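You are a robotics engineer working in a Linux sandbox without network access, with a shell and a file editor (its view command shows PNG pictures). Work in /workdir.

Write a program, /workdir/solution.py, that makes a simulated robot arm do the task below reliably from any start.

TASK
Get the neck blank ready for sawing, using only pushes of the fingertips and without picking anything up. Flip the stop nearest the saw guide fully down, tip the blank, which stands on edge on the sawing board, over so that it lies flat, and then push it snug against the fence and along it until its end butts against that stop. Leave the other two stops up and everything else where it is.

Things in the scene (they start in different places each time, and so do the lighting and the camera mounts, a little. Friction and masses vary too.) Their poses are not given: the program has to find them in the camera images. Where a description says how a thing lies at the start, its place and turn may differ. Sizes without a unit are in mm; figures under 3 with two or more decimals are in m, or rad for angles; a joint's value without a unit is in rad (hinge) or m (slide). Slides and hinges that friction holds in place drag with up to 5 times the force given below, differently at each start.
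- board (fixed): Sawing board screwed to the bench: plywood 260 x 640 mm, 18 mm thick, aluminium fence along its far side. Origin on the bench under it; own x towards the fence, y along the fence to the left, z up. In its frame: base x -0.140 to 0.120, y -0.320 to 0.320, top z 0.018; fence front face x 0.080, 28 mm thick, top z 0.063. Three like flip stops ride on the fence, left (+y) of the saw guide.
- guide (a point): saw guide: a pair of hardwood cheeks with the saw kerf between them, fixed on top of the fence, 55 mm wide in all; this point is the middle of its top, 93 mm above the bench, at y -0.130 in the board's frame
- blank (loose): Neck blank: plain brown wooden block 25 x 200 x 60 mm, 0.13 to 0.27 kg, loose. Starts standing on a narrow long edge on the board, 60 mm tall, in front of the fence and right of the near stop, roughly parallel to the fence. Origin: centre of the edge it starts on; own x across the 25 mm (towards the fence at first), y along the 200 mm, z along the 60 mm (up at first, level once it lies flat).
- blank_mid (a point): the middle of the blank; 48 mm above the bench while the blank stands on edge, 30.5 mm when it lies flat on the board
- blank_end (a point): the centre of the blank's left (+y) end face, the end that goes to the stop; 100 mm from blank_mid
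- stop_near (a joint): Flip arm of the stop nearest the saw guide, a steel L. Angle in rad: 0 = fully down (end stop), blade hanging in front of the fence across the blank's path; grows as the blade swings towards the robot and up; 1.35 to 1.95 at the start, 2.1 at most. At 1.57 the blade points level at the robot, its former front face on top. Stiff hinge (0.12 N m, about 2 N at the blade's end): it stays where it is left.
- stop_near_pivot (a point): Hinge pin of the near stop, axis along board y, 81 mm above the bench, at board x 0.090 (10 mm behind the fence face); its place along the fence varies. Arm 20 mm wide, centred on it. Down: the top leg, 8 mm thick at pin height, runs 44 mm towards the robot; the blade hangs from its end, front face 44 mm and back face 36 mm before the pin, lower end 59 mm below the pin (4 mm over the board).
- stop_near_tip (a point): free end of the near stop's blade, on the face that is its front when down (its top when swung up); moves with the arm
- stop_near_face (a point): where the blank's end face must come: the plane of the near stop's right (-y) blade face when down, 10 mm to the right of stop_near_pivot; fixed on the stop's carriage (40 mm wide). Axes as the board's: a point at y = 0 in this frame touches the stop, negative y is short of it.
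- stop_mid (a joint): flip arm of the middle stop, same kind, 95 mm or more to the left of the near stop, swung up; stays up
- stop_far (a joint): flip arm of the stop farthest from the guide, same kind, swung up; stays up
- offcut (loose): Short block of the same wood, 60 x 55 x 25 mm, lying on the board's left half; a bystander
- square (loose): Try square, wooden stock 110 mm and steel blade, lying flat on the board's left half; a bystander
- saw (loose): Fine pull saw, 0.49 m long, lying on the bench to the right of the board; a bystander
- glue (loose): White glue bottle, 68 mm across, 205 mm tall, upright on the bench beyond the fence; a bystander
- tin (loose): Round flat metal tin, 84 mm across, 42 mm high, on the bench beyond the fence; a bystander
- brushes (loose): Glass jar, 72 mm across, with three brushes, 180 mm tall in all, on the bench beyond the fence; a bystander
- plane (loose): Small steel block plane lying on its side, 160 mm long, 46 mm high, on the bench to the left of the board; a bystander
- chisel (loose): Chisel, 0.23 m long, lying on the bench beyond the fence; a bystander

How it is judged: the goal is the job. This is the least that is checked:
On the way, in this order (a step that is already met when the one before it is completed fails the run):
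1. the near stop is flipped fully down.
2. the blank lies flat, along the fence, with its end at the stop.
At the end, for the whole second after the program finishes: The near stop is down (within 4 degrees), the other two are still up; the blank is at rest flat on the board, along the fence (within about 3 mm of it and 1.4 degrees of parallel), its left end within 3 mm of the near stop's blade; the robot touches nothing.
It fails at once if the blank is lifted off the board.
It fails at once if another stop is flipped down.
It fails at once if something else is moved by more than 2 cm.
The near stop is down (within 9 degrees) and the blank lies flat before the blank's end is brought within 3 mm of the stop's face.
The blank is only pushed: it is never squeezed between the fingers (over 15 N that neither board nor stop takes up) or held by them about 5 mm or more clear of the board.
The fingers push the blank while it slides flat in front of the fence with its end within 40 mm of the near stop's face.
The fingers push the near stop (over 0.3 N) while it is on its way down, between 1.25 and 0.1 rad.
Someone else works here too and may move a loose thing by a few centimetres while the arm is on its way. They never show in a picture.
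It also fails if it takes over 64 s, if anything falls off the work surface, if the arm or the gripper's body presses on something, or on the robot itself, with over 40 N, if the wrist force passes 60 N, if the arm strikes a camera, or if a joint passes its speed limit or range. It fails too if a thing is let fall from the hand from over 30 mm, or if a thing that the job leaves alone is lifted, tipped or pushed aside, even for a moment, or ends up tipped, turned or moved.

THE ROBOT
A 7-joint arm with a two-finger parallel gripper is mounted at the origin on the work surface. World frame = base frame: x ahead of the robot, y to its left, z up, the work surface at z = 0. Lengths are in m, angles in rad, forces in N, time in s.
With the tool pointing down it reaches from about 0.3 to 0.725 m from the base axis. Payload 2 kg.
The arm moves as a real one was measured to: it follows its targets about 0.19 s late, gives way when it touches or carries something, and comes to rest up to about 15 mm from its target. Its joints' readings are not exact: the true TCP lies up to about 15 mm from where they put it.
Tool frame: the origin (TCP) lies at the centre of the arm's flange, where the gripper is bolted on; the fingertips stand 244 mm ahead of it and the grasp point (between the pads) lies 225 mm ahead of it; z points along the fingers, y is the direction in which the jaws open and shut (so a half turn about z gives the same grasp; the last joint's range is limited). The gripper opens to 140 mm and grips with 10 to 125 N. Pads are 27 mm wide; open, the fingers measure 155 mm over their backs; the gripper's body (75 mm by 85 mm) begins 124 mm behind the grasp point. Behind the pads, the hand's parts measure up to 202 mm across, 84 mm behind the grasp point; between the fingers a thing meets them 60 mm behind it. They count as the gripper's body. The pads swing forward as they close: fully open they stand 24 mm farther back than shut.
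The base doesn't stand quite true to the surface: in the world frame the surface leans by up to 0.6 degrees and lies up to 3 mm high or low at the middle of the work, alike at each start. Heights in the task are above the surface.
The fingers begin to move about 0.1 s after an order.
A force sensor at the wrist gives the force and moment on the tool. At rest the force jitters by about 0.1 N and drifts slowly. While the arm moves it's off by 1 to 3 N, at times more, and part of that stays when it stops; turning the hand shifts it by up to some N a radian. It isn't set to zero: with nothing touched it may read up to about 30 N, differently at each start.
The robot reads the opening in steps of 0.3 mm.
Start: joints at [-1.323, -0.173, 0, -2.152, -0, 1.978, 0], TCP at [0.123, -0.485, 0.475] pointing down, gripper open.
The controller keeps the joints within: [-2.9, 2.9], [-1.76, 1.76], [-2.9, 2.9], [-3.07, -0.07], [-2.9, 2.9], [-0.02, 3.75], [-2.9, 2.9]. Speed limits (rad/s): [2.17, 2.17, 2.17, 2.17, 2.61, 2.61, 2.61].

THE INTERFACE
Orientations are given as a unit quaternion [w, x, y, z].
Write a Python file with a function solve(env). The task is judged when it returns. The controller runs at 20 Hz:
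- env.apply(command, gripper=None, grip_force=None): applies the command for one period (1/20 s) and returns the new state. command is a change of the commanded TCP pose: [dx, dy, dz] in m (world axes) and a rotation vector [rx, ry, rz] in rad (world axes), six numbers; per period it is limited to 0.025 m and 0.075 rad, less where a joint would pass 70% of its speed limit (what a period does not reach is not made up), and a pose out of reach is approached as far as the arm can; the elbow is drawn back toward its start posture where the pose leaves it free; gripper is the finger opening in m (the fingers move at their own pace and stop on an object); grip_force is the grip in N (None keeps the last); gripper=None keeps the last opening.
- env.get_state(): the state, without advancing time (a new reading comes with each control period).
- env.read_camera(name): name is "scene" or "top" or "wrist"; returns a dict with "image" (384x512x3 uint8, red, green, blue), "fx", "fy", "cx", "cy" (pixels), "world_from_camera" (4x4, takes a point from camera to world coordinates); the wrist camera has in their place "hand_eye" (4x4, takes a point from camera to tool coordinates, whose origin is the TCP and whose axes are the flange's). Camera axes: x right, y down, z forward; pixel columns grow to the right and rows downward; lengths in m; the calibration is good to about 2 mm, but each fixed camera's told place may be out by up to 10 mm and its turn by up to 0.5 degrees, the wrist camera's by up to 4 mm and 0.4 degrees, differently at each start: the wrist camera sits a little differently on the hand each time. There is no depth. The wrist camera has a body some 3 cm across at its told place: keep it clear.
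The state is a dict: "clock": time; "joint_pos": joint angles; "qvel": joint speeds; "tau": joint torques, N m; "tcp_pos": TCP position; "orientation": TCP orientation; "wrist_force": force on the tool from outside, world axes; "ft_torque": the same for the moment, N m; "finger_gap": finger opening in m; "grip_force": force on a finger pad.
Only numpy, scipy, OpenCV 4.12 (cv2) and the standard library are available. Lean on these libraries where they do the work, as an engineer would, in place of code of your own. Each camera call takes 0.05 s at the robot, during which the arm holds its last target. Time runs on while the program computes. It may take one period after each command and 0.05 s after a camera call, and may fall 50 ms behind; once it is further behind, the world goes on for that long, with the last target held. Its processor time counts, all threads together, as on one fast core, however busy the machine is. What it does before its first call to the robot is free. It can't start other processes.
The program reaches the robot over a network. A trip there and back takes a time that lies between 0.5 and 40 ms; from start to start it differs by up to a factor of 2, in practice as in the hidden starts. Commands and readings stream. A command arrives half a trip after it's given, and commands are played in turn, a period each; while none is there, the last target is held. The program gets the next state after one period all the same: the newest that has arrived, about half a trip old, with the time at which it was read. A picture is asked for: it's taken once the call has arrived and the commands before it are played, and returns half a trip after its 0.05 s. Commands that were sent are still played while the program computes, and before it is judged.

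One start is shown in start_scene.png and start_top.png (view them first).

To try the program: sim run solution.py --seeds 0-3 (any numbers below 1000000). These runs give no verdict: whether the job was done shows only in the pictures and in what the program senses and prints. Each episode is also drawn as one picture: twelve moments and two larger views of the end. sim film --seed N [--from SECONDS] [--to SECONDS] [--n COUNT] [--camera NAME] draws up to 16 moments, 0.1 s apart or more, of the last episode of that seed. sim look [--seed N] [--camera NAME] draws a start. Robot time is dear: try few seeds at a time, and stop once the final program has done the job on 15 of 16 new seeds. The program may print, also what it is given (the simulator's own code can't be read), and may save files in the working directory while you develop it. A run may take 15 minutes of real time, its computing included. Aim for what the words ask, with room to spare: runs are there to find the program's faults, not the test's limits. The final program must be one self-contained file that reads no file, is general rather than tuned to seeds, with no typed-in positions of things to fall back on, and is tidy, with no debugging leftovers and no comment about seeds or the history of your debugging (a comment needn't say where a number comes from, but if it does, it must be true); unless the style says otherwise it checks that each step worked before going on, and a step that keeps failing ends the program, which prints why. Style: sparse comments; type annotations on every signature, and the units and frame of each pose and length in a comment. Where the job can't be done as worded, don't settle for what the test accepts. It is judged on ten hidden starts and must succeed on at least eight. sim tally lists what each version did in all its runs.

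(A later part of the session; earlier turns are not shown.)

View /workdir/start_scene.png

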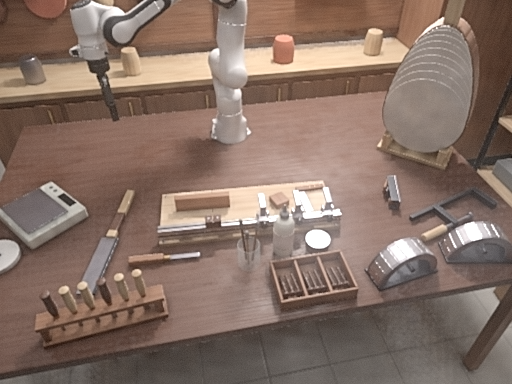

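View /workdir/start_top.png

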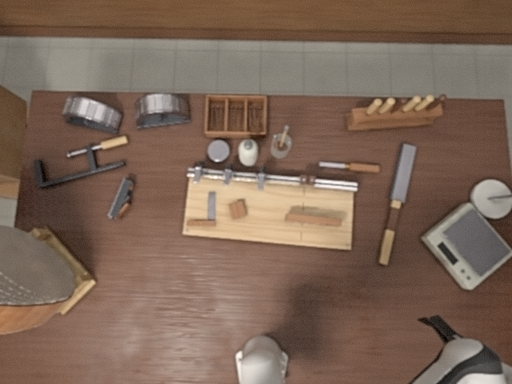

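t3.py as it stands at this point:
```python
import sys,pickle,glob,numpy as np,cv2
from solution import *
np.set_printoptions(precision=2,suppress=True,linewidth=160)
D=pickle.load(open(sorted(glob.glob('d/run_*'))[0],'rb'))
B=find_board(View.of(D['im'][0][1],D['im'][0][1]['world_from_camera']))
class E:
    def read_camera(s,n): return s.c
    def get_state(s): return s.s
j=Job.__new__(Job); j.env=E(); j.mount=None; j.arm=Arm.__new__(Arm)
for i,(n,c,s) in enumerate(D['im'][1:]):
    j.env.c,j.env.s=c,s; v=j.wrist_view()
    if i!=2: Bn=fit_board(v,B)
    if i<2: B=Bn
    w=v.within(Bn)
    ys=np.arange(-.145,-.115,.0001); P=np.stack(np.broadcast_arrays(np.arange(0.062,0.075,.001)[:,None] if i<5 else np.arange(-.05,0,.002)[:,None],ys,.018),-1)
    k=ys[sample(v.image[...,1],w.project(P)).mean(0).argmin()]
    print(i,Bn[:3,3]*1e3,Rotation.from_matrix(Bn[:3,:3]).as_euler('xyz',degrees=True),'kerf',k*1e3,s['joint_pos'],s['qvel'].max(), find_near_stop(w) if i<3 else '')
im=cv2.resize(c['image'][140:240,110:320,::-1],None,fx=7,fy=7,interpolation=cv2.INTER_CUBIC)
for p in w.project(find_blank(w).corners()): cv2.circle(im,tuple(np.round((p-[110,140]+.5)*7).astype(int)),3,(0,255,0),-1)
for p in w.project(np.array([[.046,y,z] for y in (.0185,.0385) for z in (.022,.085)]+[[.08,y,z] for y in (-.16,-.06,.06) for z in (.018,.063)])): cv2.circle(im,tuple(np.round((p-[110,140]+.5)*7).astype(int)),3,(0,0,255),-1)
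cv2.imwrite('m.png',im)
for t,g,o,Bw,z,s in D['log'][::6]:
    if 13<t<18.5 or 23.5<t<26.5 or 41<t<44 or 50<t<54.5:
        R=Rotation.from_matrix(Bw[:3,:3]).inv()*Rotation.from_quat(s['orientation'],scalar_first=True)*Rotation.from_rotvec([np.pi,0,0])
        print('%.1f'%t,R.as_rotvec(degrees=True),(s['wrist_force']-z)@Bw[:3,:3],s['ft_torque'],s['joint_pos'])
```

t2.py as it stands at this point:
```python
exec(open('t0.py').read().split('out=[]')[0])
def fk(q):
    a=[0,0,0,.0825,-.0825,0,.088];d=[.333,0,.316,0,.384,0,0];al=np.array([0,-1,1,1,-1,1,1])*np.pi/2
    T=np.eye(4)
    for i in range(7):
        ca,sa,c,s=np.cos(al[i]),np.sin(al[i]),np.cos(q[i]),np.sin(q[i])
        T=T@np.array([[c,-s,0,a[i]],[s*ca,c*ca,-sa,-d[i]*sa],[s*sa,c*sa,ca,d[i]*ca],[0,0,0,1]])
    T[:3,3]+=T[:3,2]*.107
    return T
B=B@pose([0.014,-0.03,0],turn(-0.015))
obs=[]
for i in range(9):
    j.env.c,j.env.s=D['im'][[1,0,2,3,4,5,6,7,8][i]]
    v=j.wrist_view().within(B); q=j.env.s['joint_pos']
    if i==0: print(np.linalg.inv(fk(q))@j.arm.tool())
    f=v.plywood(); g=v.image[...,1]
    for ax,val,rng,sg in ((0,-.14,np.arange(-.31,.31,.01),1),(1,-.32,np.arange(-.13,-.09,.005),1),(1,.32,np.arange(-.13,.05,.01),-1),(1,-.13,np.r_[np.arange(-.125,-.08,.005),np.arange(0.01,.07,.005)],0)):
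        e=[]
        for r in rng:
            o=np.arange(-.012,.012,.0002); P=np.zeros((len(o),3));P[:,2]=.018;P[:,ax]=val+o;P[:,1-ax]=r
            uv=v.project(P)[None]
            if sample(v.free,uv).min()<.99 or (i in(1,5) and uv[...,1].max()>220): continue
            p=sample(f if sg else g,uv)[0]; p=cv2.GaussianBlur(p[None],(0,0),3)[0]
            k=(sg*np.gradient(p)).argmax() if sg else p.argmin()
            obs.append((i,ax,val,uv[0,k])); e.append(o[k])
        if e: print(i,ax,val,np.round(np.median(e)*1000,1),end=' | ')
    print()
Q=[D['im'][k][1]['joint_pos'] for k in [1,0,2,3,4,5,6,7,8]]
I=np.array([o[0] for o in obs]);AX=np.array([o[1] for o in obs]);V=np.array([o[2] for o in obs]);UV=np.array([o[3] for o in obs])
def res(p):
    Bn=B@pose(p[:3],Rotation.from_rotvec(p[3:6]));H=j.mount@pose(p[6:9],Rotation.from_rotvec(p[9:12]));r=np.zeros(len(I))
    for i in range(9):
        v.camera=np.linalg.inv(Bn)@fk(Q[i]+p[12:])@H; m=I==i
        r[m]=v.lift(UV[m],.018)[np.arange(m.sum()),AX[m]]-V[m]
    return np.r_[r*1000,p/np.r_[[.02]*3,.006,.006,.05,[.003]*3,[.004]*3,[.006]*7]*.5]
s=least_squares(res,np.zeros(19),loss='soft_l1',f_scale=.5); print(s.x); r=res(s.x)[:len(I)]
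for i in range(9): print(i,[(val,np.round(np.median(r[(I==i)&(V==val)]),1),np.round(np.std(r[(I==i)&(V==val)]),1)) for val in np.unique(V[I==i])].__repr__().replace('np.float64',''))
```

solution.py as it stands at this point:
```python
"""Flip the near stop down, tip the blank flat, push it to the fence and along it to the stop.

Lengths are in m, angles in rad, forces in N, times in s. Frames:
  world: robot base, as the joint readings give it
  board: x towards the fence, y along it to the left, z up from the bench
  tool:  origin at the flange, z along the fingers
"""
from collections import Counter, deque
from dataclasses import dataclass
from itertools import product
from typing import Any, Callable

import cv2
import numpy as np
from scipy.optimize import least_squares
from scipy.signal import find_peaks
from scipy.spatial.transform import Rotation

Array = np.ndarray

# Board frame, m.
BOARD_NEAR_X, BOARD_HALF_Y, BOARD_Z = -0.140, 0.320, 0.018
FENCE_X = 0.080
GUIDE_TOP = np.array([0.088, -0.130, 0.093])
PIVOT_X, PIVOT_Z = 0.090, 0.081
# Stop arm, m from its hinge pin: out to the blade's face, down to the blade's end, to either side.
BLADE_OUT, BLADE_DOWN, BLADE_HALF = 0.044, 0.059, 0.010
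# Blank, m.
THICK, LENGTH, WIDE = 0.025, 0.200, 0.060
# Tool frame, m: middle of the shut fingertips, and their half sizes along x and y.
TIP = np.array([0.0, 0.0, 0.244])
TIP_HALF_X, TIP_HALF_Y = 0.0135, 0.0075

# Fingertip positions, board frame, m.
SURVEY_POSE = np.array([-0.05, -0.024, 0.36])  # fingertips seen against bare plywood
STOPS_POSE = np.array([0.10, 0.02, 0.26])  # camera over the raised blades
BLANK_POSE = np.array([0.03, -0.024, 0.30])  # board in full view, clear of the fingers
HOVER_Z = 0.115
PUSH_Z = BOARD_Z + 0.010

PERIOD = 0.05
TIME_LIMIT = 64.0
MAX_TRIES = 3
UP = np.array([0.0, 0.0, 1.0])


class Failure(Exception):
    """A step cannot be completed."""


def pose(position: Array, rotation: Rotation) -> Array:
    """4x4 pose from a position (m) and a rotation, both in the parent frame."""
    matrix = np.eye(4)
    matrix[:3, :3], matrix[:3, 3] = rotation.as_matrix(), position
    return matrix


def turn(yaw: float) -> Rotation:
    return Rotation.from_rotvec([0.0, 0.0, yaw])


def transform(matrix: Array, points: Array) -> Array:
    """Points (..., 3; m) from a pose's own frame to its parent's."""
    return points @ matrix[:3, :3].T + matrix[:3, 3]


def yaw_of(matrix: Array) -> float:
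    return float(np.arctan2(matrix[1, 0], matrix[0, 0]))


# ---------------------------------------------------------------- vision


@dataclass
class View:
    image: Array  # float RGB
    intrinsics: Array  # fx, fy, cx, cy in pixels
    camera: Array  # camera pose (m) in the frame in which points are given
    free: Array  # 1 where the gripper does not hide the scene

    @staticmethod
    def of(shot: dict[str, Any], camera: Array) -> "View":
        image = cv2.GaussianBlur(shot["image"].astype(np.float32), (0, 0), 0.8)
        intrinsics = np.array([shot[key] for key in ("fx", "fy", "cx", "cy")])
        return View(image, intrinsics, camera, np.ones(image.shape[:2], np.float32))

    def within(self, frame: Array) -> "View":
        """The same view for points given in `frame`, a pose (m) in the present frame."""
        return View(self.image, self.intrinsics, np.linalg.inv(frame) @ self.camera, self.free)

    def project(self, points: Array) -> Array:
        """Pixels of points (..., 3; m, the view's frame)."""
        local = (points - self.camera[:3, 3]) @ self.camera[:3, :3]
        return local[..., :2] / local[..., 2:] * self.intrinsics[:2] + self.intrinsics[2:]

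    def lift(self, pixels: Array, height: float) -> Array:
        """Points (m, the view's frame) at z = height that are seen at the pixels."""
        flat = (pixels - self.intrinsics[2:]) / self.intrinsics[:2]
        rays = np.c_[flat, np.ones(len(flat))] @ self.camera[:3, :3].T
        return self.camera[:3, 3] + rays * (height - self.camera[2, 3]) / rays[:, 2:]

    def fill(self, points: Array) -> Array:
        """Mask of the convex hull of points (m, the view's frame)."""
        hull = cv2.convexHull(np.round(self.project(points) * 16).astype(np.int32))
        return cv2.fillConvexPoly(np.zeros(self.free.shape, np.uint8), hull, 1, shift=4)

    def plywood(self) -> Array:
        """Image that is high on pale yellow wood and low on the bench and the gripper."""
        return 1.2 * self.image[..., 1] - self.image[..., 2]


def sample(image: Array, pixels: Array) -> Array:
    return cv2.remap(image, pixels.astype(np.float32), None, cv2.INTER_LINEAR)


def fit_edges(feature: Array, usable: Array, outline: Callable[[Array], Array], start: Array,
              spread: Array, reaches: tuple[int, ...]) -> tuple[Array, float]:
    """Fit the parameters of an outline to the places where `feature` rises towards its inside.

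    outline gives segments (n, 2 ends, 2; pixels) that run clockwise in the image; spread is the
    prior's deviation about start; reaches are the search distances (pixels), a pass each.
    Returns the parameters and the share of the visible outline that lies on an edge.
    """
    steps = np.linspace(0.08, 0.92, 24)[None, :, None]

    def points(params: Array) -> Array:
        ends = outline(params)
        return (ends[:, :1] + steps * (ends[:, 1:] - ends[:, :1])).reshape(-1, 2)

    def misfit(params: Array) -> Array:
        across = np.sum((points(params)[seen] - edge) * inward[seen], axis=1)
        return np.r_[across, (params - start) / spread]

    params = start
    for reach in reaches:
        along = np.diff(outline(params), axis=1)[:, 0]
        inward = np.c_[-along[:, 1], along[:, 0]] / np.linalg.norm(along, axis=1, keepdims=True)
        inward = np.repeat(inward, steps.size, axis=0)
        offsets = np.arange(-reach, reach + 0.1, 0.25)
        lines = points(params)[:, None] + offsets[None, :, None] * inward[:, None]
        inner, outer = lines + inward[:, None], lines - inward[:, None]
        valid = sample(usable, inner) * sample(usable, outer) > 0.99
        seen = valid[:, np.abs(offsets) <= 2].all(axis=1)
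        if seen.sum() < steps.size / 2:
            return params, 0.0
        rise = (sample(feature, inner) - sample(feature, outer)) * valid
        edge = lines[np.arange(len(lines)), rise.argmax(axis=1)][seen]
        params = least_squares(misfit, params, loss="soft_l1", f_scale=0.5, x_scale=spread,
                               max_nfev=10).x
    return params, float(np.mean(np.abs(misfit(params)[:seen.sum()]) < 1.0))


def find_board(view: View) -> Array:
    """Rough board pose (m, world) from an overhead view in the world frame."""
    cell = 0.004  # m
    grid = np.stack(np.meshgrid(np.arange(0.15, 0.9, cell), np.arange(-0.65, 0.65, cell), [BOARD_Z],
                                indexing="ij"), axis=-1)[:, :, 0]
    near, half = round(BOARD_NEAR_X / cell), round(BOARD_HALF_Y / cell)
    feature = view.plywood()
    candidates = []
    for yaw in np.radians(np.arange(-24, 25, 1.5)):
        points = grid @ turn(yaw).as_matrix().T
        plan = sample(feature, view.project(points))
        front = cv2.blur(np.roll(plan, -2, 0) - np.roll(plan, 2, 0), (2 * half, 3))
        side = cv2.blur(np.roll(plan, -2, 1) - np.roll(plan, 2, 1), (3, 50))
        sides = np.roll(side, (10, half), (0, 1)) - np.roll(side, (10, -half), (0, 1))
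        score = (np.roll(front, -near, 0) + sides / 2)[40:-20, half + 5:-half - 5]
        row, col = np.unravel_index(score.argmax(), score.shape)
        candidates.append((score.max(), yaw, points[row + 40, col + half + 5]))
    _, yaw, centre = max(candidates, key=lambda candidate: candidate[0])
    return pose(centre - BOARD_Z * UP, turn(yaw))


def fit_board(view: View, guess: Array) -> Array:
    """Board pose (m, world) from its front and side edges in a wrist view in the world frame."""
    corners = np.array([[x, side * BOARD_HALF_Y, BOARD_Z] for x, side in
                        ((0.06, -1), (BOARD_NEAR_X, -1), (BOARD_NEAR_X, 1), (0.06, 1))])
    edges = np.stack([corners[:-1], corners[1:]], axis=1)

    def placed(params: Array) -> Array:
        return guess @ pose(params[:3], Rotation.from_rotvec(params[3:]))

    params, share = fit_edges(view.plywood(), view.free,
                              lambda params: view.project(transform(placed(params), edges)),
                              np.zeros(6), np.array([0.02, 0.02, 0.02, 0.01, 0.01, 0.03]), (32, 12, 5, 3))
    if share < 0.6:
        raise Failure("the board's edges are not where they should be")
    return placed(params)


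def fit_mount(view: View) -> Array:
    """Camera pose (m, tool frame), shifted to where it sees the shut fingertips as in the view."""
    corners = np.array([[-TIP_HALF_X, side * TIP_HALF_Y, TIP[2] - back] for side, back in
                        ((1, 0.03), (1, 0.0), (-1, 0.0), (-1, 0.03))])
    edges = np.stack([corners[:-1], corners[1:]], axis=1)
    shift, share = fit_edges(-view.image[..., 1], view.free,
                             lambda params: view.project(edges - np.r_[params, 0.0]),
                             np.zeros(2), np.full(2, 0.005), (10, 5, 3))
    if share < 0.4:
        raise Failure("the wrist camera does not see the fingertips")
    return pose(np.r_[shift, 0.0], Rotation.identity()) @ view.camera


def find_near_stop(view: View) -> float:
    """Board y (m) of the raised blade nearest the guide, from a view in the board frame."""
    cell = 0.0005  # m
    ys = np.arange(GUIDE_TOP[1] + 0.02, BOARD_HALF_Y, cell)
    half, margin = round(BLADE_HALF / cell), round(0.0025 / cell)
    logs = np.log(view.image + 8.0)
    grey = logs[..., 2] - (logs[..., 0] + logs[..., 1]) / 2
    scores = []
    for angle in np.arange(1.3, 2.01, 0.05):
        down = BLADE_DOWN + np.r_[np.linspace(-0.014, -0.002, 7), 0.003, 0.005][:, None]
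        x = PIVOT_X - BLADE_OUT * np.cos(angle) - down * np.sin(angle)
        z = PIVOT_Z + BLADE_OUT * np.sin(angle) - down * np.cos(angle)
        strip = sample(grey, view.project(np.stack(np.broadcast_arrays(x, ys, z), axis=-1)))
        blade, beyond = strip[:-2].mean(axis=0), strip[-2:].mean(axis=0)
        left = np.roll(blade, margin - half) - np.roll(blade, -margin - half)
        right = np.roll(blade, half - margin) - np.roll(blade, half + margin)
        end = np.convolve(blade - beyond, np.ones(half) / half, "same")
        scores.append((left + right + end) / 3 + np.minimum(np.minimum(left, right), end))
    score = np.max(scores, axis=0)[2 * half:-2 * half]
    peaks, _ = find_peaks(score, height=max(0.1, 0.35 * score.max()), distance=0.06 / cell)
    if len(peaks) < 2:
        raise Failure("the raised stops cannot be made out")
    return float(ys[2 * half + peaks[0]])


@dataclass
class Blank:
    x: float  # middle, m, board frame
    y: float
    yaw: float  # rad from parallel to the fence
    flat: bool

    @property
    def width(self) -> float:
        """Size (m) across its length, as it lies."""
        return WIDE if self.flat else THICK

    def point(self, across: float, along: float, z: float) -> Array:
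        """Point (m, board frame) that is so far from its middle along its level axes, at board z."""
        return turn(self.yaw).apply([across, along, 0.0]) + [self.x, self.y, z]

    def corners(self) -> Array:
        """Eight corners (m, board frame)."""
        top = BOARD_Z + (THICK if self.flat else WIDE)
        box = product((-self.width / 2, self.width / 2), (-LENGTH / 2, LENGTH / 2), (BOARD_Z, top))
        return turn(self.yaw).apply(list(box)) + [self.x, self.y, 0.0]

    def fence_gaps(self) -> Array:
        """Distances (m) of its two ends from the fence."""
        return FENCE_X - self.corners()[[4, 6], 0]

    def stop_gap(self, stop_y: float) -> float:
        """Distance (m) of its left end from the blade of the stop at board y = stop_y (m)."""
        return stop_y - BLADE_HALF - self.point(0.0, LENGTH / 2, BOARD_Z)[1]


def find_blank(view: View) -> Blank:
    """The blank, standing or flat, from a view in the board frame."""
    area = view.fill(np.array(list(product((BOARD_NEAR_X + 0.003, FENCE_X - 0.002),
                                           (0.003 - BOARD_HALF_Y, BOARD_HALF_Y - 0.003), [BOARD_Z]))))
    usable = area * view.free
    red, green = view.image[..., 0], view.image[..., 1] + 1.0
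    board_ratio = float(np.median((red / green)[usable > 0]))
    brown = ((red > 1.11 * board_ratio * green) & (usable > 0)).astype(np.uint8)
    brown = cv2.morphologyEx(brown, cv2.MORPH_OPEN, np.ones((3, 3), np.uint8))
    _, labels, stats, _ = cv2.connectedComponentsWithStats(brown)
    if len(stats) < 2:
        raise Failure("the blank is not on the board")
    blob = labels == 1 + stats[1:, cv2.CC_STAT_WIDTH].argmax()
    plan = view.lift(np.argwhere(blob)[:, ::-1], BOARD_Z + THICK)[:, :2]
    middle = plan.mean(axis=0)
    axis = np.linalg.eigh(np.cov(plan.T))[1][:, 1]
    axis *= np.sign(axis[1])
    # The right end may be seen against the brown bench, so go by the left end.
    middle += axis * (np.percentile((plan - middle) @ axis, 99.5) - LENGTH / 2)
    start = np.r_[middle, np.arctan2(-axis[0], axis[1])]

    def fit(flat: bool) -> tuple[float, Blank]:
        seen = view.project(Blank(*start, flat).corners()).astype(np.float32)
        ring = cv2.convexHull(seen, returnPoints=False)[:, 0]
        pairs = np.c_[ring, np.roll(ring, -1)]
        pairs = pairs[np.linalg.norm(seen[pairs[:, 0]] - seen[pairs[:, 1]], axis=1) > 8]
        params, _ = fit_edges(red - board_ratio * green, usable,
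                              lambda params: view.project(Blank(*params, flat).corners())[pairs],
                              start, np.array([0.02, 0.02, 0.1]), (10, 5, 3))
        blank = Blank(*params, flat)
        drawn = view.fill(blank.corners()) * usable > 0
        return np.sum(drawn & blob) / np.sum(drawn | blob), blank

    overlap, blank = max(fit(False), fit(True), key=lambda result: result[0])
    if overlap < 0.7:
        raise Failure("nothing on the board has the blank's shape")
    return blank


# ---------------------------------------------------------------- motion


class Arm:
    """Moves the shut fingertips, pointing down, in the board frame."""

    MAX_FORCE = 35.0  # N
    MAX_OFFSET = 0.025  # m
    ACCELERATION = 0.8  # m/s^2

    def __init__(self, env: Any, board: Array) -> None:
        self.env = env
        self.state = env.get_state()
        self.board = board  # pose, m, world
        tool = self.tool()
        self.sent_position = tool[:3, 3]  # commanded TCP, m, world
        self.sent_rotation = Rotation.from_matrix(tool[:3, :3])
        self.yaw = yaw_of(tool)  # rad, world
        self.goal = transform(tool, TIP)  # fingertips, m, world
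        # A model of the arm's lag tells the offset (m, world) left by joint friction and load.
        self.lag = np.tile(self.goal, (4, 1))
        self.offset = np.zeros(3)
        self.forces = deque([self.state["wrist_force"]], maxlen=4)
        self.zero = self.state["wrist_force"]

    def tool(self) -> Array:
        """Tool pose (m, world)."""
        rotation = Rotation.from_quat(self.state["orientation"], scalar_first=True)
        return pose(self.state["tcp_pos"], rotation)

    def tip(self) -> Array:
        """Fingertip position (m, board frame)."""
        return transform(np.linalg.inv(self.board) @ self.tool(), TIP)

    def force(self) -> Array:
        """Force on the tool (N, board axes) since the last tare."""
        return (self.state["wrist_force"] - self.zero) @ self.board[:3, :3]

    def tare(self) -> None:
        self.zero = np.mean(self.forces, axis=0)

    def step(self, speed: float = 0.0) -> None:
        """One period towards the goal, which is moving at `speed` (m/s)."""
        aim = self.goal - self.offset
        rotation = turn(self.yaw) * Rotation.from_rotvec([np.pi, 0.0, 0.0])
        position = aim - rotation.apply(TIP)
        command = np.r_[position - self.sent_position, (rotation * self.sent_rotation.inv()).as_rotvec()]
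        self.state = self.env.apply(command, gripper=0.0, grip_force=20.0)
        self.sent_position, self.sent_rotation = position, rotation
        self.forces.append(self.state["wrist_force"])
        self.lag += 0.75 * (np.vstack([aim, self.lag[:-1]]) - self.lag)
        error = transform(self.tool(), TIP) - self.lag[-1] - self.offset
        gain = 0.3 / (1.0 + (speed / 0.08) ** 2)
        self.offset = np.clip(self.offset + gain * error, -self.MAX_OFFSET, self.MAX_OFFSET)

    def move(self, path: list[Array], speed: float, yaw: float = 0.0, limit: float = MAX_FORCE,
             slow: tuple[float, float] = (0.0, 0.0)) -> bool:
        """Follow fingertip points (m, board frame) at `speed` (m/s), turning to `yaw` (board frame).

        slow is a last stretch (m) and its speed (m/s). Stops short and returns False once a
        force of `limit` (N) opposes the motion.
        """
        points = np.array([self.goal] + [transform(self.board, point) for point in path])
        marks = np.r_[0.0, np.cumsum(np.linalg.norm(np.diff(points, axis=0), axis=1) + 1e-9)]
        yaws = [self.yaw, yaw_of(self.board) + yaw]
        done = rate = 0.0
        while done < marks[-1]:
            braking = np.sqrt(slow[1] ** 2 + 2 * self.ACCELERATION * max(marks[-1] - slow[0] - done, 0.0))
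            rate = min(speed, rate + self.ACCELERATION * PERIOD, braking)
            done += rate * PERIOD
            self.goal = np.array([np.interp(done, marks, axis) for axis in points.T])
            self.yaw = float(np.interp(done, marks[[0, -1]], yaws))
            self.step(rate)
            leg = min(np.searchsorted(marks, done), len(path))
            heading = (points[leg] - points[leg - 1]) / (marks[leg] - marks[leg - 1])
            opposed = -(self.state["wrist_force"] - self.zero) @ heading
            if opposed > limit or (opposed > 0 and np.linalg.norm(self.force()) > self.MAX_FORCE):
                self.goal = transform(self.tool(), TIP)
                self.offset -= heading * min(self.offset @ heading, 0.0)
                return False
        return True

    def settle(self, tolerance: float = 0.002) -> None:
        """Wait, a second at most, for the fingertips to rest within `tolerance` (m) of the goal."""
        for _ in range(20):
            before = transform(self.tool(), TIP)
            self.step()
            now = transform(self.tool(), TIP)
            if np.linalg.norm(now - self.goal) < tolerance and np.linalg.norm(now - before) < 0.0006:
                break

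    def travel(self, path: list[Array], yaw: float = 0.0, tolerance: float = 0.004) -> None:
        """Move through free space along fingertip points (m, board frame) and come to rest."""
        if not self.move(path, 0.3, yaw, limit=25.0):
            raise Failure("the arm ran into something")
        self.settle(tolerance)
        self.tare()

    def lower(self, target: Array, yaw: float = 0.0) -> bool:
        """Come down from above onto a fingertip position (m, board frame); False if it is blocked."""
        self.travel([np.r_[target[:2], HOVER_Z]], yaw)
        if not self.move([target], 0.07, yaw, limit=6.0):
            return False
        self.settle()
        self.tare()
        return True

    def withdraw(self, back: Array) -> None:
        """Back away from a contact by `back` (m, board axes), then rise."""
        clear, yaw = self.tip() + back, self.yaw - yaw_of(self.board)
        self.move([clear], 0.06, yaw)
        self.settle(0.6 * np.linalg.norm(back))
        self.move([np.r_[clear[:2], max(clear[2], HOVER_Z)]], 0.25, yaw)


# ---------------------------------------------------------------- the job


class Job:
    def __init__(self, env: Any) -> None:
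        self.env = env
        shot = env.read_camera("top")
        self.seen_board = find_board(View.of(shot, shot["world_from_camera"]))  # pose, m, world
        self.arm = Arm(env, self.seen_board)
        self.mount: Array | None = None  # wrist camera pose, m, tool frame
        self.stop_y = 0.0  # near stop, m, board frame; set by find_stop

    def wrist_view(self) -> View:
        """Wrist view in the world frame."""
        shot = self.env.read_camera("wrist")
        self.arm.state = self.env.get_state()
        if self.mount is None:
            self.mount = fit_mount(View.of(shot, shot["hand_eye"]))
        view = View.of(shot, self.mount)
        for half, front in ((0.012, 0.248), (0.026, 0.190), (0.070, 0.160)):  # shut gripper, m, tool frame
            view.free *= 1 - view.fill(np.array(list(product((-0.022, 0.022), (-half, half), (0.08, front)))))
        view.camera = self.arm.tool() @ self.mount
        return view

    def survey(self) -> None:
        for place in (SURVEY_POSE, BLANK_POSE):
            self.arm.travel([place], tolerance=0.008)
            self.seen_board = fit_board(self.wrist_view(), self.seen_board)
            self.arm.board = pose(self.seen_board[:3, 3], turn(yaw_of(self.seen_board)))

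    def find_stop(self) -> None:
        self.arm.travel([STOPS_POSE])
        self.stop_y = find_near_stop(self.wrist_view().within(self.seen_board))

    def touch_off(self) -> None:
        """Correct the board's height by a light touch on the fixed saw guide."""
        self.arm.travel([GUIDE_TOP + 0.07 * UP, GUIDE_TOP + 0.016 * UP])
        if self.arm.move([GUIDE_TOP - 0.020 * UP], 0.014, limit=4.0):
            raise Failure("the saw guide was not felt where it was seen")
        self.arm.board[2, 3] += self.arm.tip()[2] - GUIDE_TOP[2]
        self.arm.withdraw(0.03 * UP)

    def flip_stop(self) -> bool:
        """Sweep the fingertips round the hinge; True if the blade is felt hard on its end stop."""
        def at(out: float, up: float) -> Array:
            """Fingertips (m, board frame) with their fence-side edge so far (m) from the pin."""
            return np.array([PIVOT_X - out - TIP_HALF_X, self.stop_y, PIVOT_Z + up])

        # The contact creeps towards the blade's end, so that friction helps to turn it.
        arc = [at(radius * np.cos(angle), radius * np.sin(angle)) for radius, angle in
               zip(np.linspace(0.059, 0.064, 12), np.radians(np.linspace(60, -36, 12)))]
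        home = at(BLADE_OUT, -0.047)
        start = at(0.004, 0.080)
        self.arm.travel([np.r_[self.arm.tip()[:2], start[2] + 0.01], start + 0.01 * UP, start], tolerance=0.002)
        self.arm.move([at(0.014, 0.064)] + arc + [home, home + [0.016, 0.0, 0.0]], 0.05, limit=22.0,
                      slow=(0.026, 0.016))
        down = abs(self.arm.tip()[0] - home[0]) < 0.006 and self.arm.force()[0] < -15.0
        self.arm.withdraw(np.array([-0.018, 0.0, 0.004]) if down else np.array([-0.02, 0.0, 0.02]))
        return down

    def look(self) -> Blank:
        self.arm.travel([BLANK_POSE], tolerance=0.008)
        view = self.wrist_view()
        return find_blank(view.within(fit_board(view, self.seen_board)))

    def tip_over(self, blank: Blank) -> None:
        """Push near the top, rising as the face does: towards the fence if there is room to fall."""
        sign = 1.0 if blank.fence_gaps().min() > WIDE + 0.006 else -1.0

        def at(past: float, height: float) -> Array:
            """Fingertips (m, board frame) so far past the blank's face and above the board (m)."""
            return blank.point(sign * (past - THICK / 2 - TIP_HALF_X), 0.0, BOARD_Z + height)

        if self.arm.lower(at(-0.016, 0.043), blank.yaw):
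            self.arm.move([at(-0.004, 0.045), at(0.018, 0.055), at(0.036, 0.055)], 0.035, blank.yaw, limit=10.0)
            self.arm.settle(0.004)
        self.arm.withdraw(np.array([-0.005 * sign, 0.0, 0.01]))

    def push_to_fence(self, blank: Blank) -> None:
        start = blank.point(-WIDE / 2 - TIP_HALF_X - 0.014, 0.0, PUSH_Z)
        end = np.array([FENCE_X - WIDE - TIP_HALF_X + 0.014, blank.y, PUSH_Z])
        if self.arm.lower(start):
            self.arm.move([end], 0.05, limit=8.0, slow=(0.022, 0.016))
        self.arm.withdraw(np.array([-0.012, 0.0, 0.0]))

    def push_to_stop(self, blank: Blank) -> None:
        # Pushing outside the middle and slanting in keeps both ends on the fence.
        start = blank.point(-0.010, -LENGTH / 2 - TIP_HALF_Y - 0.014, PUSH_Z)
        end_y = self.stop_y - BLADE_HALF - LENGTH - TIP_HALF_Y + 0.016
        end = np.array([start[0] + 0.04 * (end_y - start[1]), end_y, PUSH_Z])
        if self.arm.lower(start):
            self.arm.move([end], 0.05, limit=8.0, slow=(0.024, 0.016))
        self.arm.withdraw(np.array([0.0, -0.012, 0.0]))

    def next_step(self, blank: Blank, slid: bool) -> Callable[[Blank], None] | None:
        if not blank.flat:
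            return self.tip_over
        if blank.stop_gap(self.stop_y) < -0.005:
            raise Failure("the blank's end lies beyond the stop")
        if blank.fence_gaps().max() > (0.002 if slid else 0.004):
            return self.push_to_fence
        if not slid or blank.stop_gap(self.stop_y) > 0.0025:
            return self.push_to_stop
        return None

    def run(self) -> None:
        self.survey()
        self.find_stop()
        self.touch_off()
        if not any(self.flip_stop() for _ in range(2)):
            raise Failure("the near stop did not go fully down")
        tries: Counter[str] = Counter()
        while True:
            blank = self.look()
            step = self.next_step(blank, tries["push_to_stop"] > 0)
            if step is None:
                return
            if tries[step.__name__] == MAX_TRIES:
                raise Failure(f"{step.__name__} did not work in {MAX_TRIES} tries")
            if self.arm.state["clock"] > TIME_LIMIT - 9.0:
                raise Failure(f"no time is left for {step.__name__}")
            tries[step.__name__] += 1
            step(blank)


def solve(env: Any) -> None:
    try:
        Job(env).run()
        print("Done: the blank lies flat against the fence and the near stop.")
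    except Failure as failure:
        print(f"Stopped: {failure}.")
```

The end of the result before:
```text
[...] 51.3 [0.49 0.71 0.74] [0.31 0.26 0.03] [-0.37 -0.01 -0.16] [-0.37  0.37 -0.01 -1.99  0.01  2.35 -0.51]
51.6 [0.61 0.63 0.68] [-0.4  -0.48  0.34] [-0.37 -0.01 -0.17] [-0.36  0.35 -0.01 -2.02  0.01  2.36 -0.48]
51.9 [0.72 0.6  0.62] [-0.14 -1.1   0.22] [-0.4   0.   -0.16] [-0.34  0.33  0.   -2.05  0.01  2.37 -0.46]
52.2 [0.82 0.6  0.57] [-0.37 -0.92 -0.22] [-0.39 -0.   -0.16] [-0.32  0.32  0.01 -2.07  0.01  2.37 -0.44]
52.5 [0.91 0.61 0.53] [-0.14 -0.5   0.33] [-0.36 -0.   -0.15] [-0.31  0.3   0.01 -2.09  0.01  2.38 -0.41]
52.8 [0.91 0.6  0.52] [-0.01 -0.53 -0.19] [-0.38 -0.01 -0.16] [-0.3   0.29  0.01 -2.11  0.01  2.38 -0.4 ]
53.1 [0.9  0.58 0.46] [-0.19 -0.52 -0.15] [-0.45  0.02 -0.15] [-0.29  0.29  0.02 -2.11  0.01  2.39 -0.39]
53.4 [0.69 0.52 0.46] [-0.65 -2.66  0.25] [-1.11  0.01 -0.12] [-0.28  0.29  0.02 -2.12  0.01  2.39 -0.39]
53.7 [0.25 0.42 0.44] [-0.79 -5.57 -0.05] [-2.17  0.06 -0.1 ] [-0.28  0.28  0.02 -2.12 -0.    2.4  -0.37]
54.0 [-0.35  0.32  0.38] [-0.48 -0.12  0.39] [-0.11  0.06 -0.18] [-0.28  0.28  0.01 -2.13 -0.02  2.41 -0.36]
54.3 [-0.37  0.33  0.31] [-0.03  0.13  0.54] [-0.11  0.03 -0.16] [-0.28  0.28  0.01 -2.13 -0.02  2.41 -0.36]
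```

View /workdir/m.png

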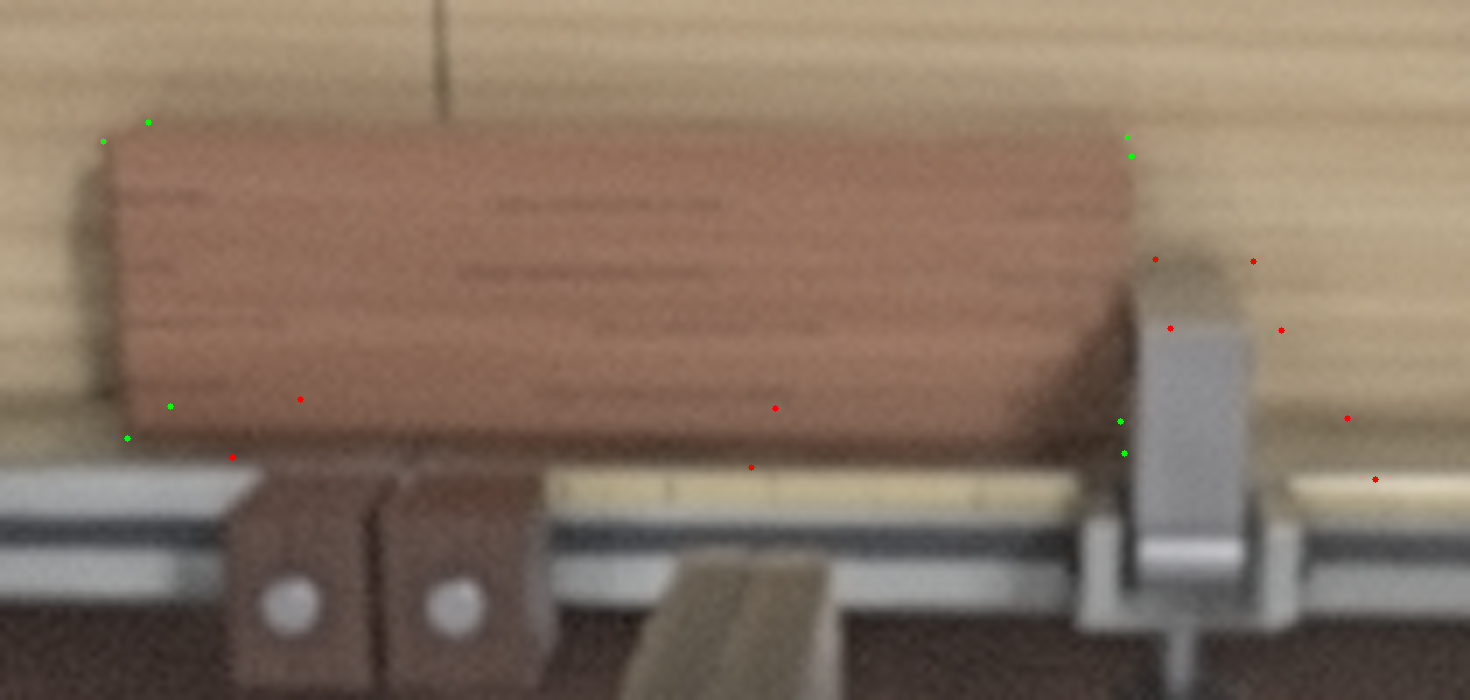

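```bash
cd /workdir; cat > t4.py <<'E'
exec(open('t3.py').read().split('for i,(n,c,s)')[0])
def prof(w,img,xs,y0,mode,h=.012):
    ys=np.arange(y0-h,y0+h,.0001); p=sample(img,w.project(np.stack(np.broadcast_arrays(xs[:,None],ys,.018),-1))).mean(0)
    p=cv2.GaussianBlur(p[None],(0,0),5,borderType=cv2.BORDER_REPLICATE)[0]
    return round(1e3*ys[p.argmin() if mode==0 else (mode*np.gradient(p)).argmax()],1)
c=D['im'][0][1]; v=View.of(c,c['world_from_camera']); Bt=B
w=v.within(Bt); xs=np.arange(-.13,-.09,.002)
print('top',[prof(w,v.image[...,1],xs,y,m) for y,m in((-.32,1),(-.13,0),(.32,-1))])
for i,(n,c,s) in enumerate(D['im'][1:]):
    j.env.c,j.env.s=c,s; v=j.wrist_view()
    if i==2: continue
    B=fit_board(v,B); B2=fit_board(v,fit_board(v,B)); w=v.within(B)
    print(i,Rotation.from_matrix(B2[:3,:3]).as_euler('xyz',degrees=True))
    for img in (v.image[...,1],v.plywood()):
      print('  ',[[prof(w,img,xs,y,m) for y,m in((-.32,1),(-.13,0),(.32,-1))] for xs in (np.arange(-.135,-.11,.002),np.arange(0.04,.06,.002))].__repr__().replace('np.float64',''))
c=D['im'][2][1]['image'][...,::-1]
cv2.imwrite('m.png',np.hstack([cv2.resize(c[20:250,a:a+130],None,fx=5,fy=5,interpolation=cv2.INTER_CUBIC) for a in (0,382)]))
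E
python3 t4.py
```

View /workdir/m.png

```text
top [np.float64(-320.5), np.float64(-129.6), np.float64(321.4)]
0 [-0.04 -0.44  6.25]
   [[(-319.8), (-125.9), (319.9)], [(-320.4), (-126.2), (320.3)]]
   [[(-319.8), (-125.9), (319.9)], [(-320.5), (-126.2), (320.3)]]
1 [-0.7  -0.46  6.06]
   [[(-320.2), (-126.7), (319.5)], [(-319.9), (-126.3), (320.5)]]
   [[(-320.2), (-126.7), (319.6)], [(-320.0), (-126.3), (320.6)]]
3 [-0.64 -0.53  6.11]
   [[(-320.0), (-127.0), (319.6)], [(-319.6), (-126.5), (320.3)]]
   [[(-320.0), (-127.0), (319.7)], [(-319.7), (-126.5), (320.3)]]
4 [-0.86 -0.55  6.16]
   [[(-320.0), (-127.5), (319.6)], [(-319.8), (-127.2), (320.3)]]
   [[(-320.0), (-127.4), (319.7)], [(-319.9), (-127.1), (320.4)]]
5 [-0.76 -0.37  6.09]
   [[(-320.1), (-127.7), (319.7)], [(-320.0), (-142.0), (320.5)]]
   [[(-320.1), (-127.7), (319.8)], [(-320.0), (-139.5), (320.5)]]
6 [-1.17 -0.71  6.18]
   [[(-320.2), (-128.5), (319.7)], [(-319.9), (-123.6), (319.8)]]
   [[(-320.2), (-128.4), (319.7)], [(-320.0), (-123.6), (319.8)]]
```

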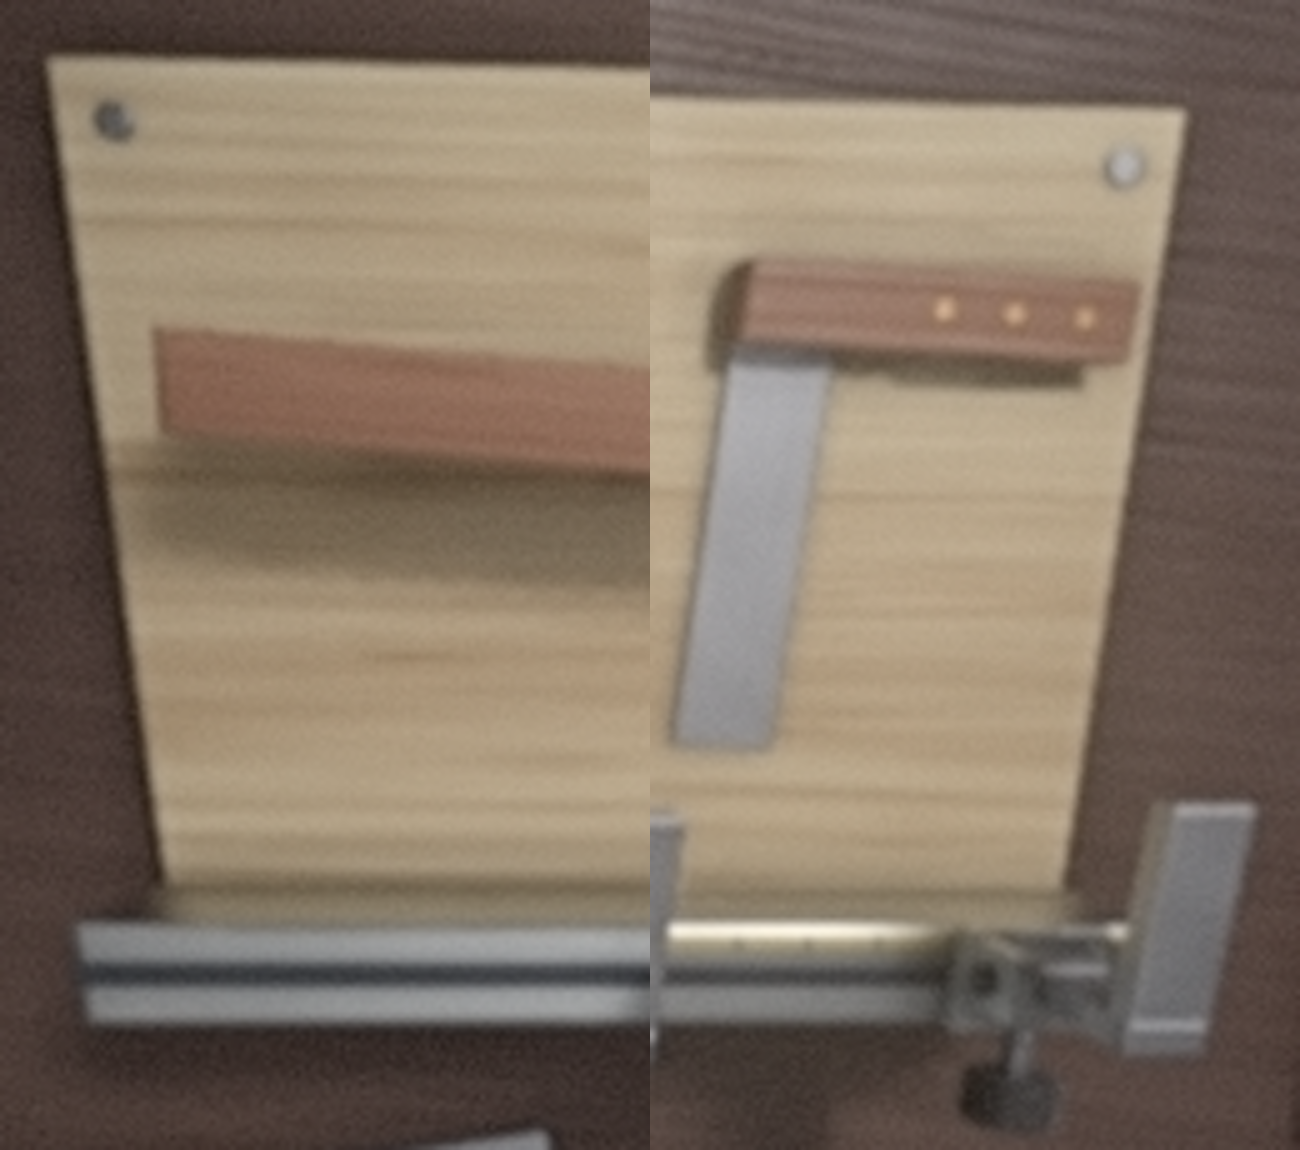

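```bash
cd /workdir; python3 - <<'E'
s=open('solution.py').read()
def rep(a,b):
    global s
    assert s.count(a)==1,a
    s=s.replace(a,b)
def between(a,b,new):
    global s
    i=s.index(a); k=s.index(b,i); s=s[:i]+new+s[k:]
rep("""f_scale=0.5, x_scale=spread,
                               max_nfev=10).x""","""f_scale=reach / 8, x_scale=spread,
                               max_nfev=25).x""")
between("def fit_board(","def fit_mount(",'''def fit_board(view: View, guess: Array) -> Array:
    """Board pose (m, world) from its edges and its kerf line, in a wrist view in the world frame."""
    near, far, side = BOARD_NEAR_X, 0.07, BOARD_HALF_Y
    rim = [[(far, -side), (near, -side)], [(near, -side), (near, side)], [(near, side), (far, side)]]
    kerf = [[(far, GUIDE_Y + 0.0015), (near, GUIDE_Y + 0.0015)],
            [(near, GUIDE_Y - 0.0015), (far, GUIDE_Y - 0.0015)]]
    spread = np.array([0.02, 0.02, 0.02, 0.02, 0.02, 0.03])

    def placed(params: Array) -> Array:
        return guess @ pose(params[:3], Rotation.from_rotvec(params[3:]))

    for lines, reaches in ((rim, (32, 10)), (rim + kerf, (7, 3, 3))):
        edges = np.insert(lines, 2, BOARD_Z, axis=-1)
        params, share = fit_edges(view.plywood(), view.free,
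                                  lambda params: view.project(transform(placed(params), edges)),
                                  np.zeros(6), spread, reaches)
        guess = placed(params)
    if share < 0.5:
        raise Failure("the board's edges are not where they should be")
    return guess


''')
rep("GUIDE_TOP = np.array([0.088, -0.130, 0.093])","GUIDE_Y, GUIDE_Z = -0.130, 0.093")
rep("GUIDE_TOP[1] + 0.02","GUIDE_Y + 0.02")
rep("np.array([0.10, 0.02, 0.26])","np.array([0.085, -0.024, 0.29])")
between("class Arm:","    def tool(",'''class Arm:
    """Moves the shut fingertips, pointing down, in the board frame."""

    MAX_FORCE = 32.0  # N
    MAX_OFFSET = 0.040  # m
    ACCELERATION = 0.9  # m/s^2

    def __init__(self, env: Any, board: Array) -> None:
        self.env = env
        self.state = env.get_state()
        self.board = board  # level pose, m, world
        tool = self.tool()
        self.sent_position = tool[:3, 3]  # commanded TCP, m, world
        self.sent_rotation = Rotation.from_matrix(tool[:3, :3])
        self.goal = transform(tool, TIP)  # fingertips, m, world
        self.attitude = np.array([yaw_of(tool), 0.0])  # yaw in the world and lean, rad
        self.lag = np.tile(self.goal, (4, 1))  # the goal as the arm follows it late, m, world
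        self.offset = np.zeros(3)  # how far friction and load hold the fingertips off, m, world
        self.forces = deque([self.state["wrist_force"]], maxlen=4)
        self.zero = self.state["wrist_force"]

''')
between("    def force(","    def settle(",'''    def force(self) -> Array:
        """Smoothed force on the tool (N, world axes) since the last tare."""
        return np.mean(self.forces, axis=0) - self.zero

    def tare(self) -> None:
        self.zero = np.mean(self.forces, axis=0)

    def step(self, speed: float = 0.0) -> None:
        """One period towards the goal, which is moving at `speed` (m/s)."""
        rotation = Rotation.from_euler("ZYX", [self.attitude[0], -self.attitude[1], np.pi])
        position = self.goal - self.offset - rotation.apply(TIP)
        command = np.r_[position - self.sent_position, (rotation * self.sent_rotation.inv()).as_rotvec()]
        self.state = self.env.apply(command, gripper=0.0, grip_force=20.0)
        self.sent_position, self.sent_rotation = position, rotation
        self.forces.append(self.state["wrist_force"])
        self.lag += 0.75 * (np.vstack([self.goal, self.lag[:-1]]) - self.lag)
        error = transform(self.tool(), TIP) - self.lag[-1]
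        gain = 0.12 / (1.0 + (speed / 0.1) ** 2)
        self.offset = np.clip(self.offset + gain * error, -self.MAX_OFFSET, self.MAX_OFFSET)

    def move(self, path: list[Array], speed: float, limit: float = 25.0, attitude: Attitude | None = None,
             slow: float = 0.0, curved: bool = False) -> bool:
        """Follow fingertip points (m, board frame) at `speed` (m/s), the last `slow` (m) at a creep.

        On a curved path the load turns with the heading. Stops short, lets go of the load and
        returns False once a force of `limit` (N) opposes the motion.
        """
        points = np.array([self.goal] + [transform(self.board, point) for point in path])
        marks = np.r_[0.0, np.cumsum(np.linalg.norm(np.diff(points, axis=0), axis=1) + 1e-9)]
        headings = np.diff(points, axis=0) / np.diff(marks)[:, None]
        first = self.attitude
        last = first if attitude is None else np.add(attitude, [yaw_of(self.board), 0.0])
        done, rate, heading = 0.0, 0.0, headings[0]
        while done < marks[-1]:
            braking = np.sqrt(2 * self.ACCELERATION * max(marks[-1] - slow - done, 0.0))
            rate = min(speed, rate + self.ACCELERATION * PERIOD, max(braking, CREEP))
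            done = min(done + rate * PERIOD, marks[-1])
            before, heading = heading, headings[np.searchsorted(marks, done) - 1]
            if curved:
                self.offset = Rotation.from_rotvec(np.cross(before, heading)).apply(self.offset)
            self.goal = np.array([np.interp(done, marks, axis) for axis in points.T])
            self.attitude = first + (last - first) * done / marks[-1]
            self.step(rate)
            force = self.state["wrist_force"] - self.zero
            opposed = -force @ heading
            if opposed > limit or (opposed > 0 and np.linalg.norm(force) > self.MAX_FORCE):
                self.hold()
                self.offset -= heading * min(self.offset @ heading, 0.0)
                return False
        return True

    def hold(self) -> None:
        """Make the place where the fingertips are the goal."""
        self.goal = transform(self.tool(), TIP)
        self.lag[:] = self.goal

''')
between("    def travel(","# ---------------------------------------------------------------- the job",'''    def travel(self, path: list[Array], tolerance: float, attitude: Attitude = (0.0, 0.0)) -> None:
        """Move through free space along fingertip points (m, board frame) and come to rest."""
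        if not self.move(path, 0.35, attitude=attitude):
            raise Failure("the arm ran into something")
        self.settle(tolerance)
        self.tare()

    def lower(self, target: Array, yaw: float = 0.0) -> bool:
        """Come down from above onto a fingertip position (m, board frame); False if it is blocked."""
        self.travel([np.r_[target[:2], HOVER_Z]], 0.005, (yaw, 0.0))
        if not self.move([target], 0.07, limit=6.0):
            return False
        self.settle(0.002)
        self.tare()
        return True

    def withdraw(self, back: Array) -> None:
        """Back away from a contact by `back` (m, board axes), then rise."""
        clear = self.tip() + back
        self.move([clear], 0.06)
        self.settle(0.6 * np.linalg.norm(back))
        self.move([np.r_[clear[:2], max(clear[2], HOVER_Z)]], 0.25)


''')
rep("tolerance: float = 0.002) -> None:\n        \"\"\"Wait","tolerance: float) -> None:\n        \"\"\"Wait")
rep("Array = np.ndarray\n","Array = np.ndarray\nAttitude = tuple[float, float]  # rad, board frame: yaw, and lean of the fingertips towards the fence\n")
rep("PERIOD = 0.05\n","PERIOD = 0.05\nCREEP = 0.016  # m/s\n")
between("    def survey(","    def tip_over(",'''    def board_view(self, place: Array) -> View:
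        """Wrist view in the board frame, taken with the fingertips at `place` (m, board frame)."""
        self.arm.travel([place], 0.010)
        view = self.wrist_view()
        self.seen_board = fit_board(view, self.seen_board)
        return view.within(self.seen_board)

    def survey(self) -> None:
        self.board_view(SURVEY_POSE)
        # The board's apparent tilt is mostly the wrist's reading error, so the arm works in a level
        # frame in which the fingertips are where the camera shows them to be.
        tip = transform(self.arm.tool(), TIP)
        level = turn(yaw_of(self.seen_board))
        self.arm.board = pose(tip - level.apply(transform(np.linalg.inv(self.seen_board), tip)), level)
        self.stop_y = find_near_stop(self.board_view(STOPS_POSE))

    def touch_off(self) -> None:
        """Correct the board's height by a light touch on the fixed saw guide."""
        top = np.array([FENCE_X + 0.004, GUIDE_Y, GUIDE_Z])
        self.arm.travel([top + [-0.01, 0.0, 0.07], top + 0.018 * UP], 0.004)
        if self.arm.move([top - 0.020 * UP], CREEP, limit=4.0):
            raise Failure("the saw guide was not felt where it was seen")
        self.arm.board[2, 3] += self.arm.tip()[2] - GUIDE_Z
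        self.arm.move([self.arm.tip() + 0.02 * UP], 0.15)

    def flip_stop(self) -> bool:
        """Sweep the fingertips round the hinge; True if the blade is felt hard on its end stop."""
        lean = np.radians(10.0)  # keeps the contact at the fingertips when the wrist gives way

        def at(out: float, up: float) -> Array:
            """Fingertips (m, board frame) with their fence-side edge so far (m) from the pin."""
            edge = np.array([PIVOT_X - out, self.stop_y, PIVOT_Z + up])
            return edge - TIP_HALF_X * np.array([np.cos(lean), 0.0, np.sin(lean)])

        # The contact creeps towards the blade's end, so that friction helps to turn it.
        arc = [at(radius * np.cos(angle), radius * np.sin(angle)) for radius, angle in
               zip(np.linspace(0.058, 0.062, 12), np.radians(np.linspace(58, -34, 12)))]
        start, home = at(0.006, 0.082), at(BLADE_OUT, -0.043)
        above = np.r_[self.arm.tip()[:2] - [0.015, 0.0], start[2] + 0.012]
        self.arm.travel([above, start + 0.012 * UP, start], 0.003, (0.0, lean))
        down = False
        if self.arm.move([at(0.016, 0.064)] + arc, 0.036, curved=True):
            firm = 1.4 * np.linalg.norm(self.arm.force()) + 7.0  # N, well over the hinge's drag
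            blocked = not self.arm.move([home, home + [0.030, 0.0, 0.0]], CREEP, limit=firm, curved=True)
            down = blocked and abs(self.arm.tip()[0] - home[0]) < 0.007
        self.arm.hold()
        self.arm.offset[:] = 0.0
        self.arm.withdraw(np.array([-0.02, 0.0, 0.0]))
        return down

''')
rep("0.035, blank.yaw, limit=10.0)\n            self.arm.settle(0.004)","0.035, limit=10.0)\n            self.arm.settle(0.004)")
rep("        self.arm.withdraw(np.array([-0.005 * sign, 0.0, 0.01]))","        self.arm.move([np.r_[self.arm.tip()[:2], HOVER_Z]], 0.25)")
rep("slow=(0.022, 0.016)","slow=0.026")
rep("slow=(0.024, 0.016)","slow=0.026")
rep("TIP_HALF_X + 0.014, blank.y","TIP_HALF_X + 0.020, blank.y")
rep("TIP_HALF_Y + 0.016","TIP_HALF_Y + 0.020")
rep("        self.find_stop()\n","")
rep("set by find_stop","set by survey")
rep("blank = self.look()","blank = find_blank(self.board_view(BLANK_POSE))")
open('solution.py','w').write(s)
E
cat > t5.py <<'E'
import sys,pickle,glob,time,numpy as np,cv2
from solution import *
np.set_printoptions(precision=2,suppress=True,linewidth=160)
class E:
    def read_camera(s,n): return s.c
    def get_state(s): return s.s
D=pickle.load(open(sorted(glob.glob('d/run_*'))[0],'rb'))
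B=find_board(View.of(D['im'][0][1],D['im'][0][1]['world_from_camera']))
j=Job.__new__(Job); j.env=E(); j.mount=None; j.arm=Arm.__new__(Arm)
for i,(n,c,s) in enumerate(D['im'][1:]):
    j.env.c,j.env.s=c,s; v=j.wrist_view(); t=time.time()
    B=fit_board(v,B); w=v.within(B)
    tip=transform(j.arm.tool(),TIP); lv=turn(yaw_of(B)); A=pose(tip-lv.apply(transform(np.linalg.inv(B),tip)),lv)
    print(i,'%.3f'%(time.time()-t),Rotation.from_matrix(B[:3,:3]).as_euler('xyz',degrees=True),A[:3,3]*1e3,find_near_stop(w) if i<3 else '')
    if i==0: print(' contacts',transform(np.linalg.inv(A)@D['log'][-1][3],np.array([[5.1,-171.7,27.4],[47.7,-186.8,28],[89,-130.2,93]])/1e3)*1e3)
    if i!=2: b=find_blank(w); print('   ',b.x,b.y,b.y+.11,np.degrees(b.yaw),b.fence_gaps()*1e3)
E
python3 t5.py
```

```text
0 0.018 [-1.39 -0.52  6.23] [479.4   41.82   4.3 ] 0.019500000000000114
 contacts [[   8.61 -183.39   26.39]
 [  51.15 -198.66   26.99]
 [  92.68 -142.23   91.99]]
    -0.05054460354182016 -0.17081779361639485 -0.06081779361639485 -3.65774187803765 [124.45 111.69]
1 0.012 [-1.56 -0.55  6.2 ] [480.69  42.65   3.03] 0.019000000000000114
    -0.050958597635233756 -0.17130481785462853 -0.06130481785462853 -4.12209551236766 [125.68 111.3 ]
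2 0.014 [-1.66 -0.62  6.2 ] [480.6   44.36   2.37] 0.018500000000000114
3 0.012 [-1.52 -0.4   6.25] [481.03  43.11   1.92] 
    -0.050952570198346814 -0.17102825477765177 -0.061028254777651766 -4.136607796219744 [125.7  111.27]
4 0.013 [-1.5  -0.64  6.28] [480.43  43.19   3.54] 
    -0.007723137049305884 -0.17458407091661068 -0.06458407091661068 -4.142903846458361 [65.03 50.58]
5 0.012 [-1.51 -0.27  6.19] [482.08  43.1    2.39] 
    0.05152826798223645 -0.17628966719391673 -0.06628966719391673 0.04663512574900804 [-1.61 -1.45]
6 0.013 [-1.58 -0.63  6.25] [480.22  43.24   3.09] 
    0.051408230628976787 -0.09109059130976249 0.01890940869023751 -0.12096998500800128 [-1.2  -1.62]
```

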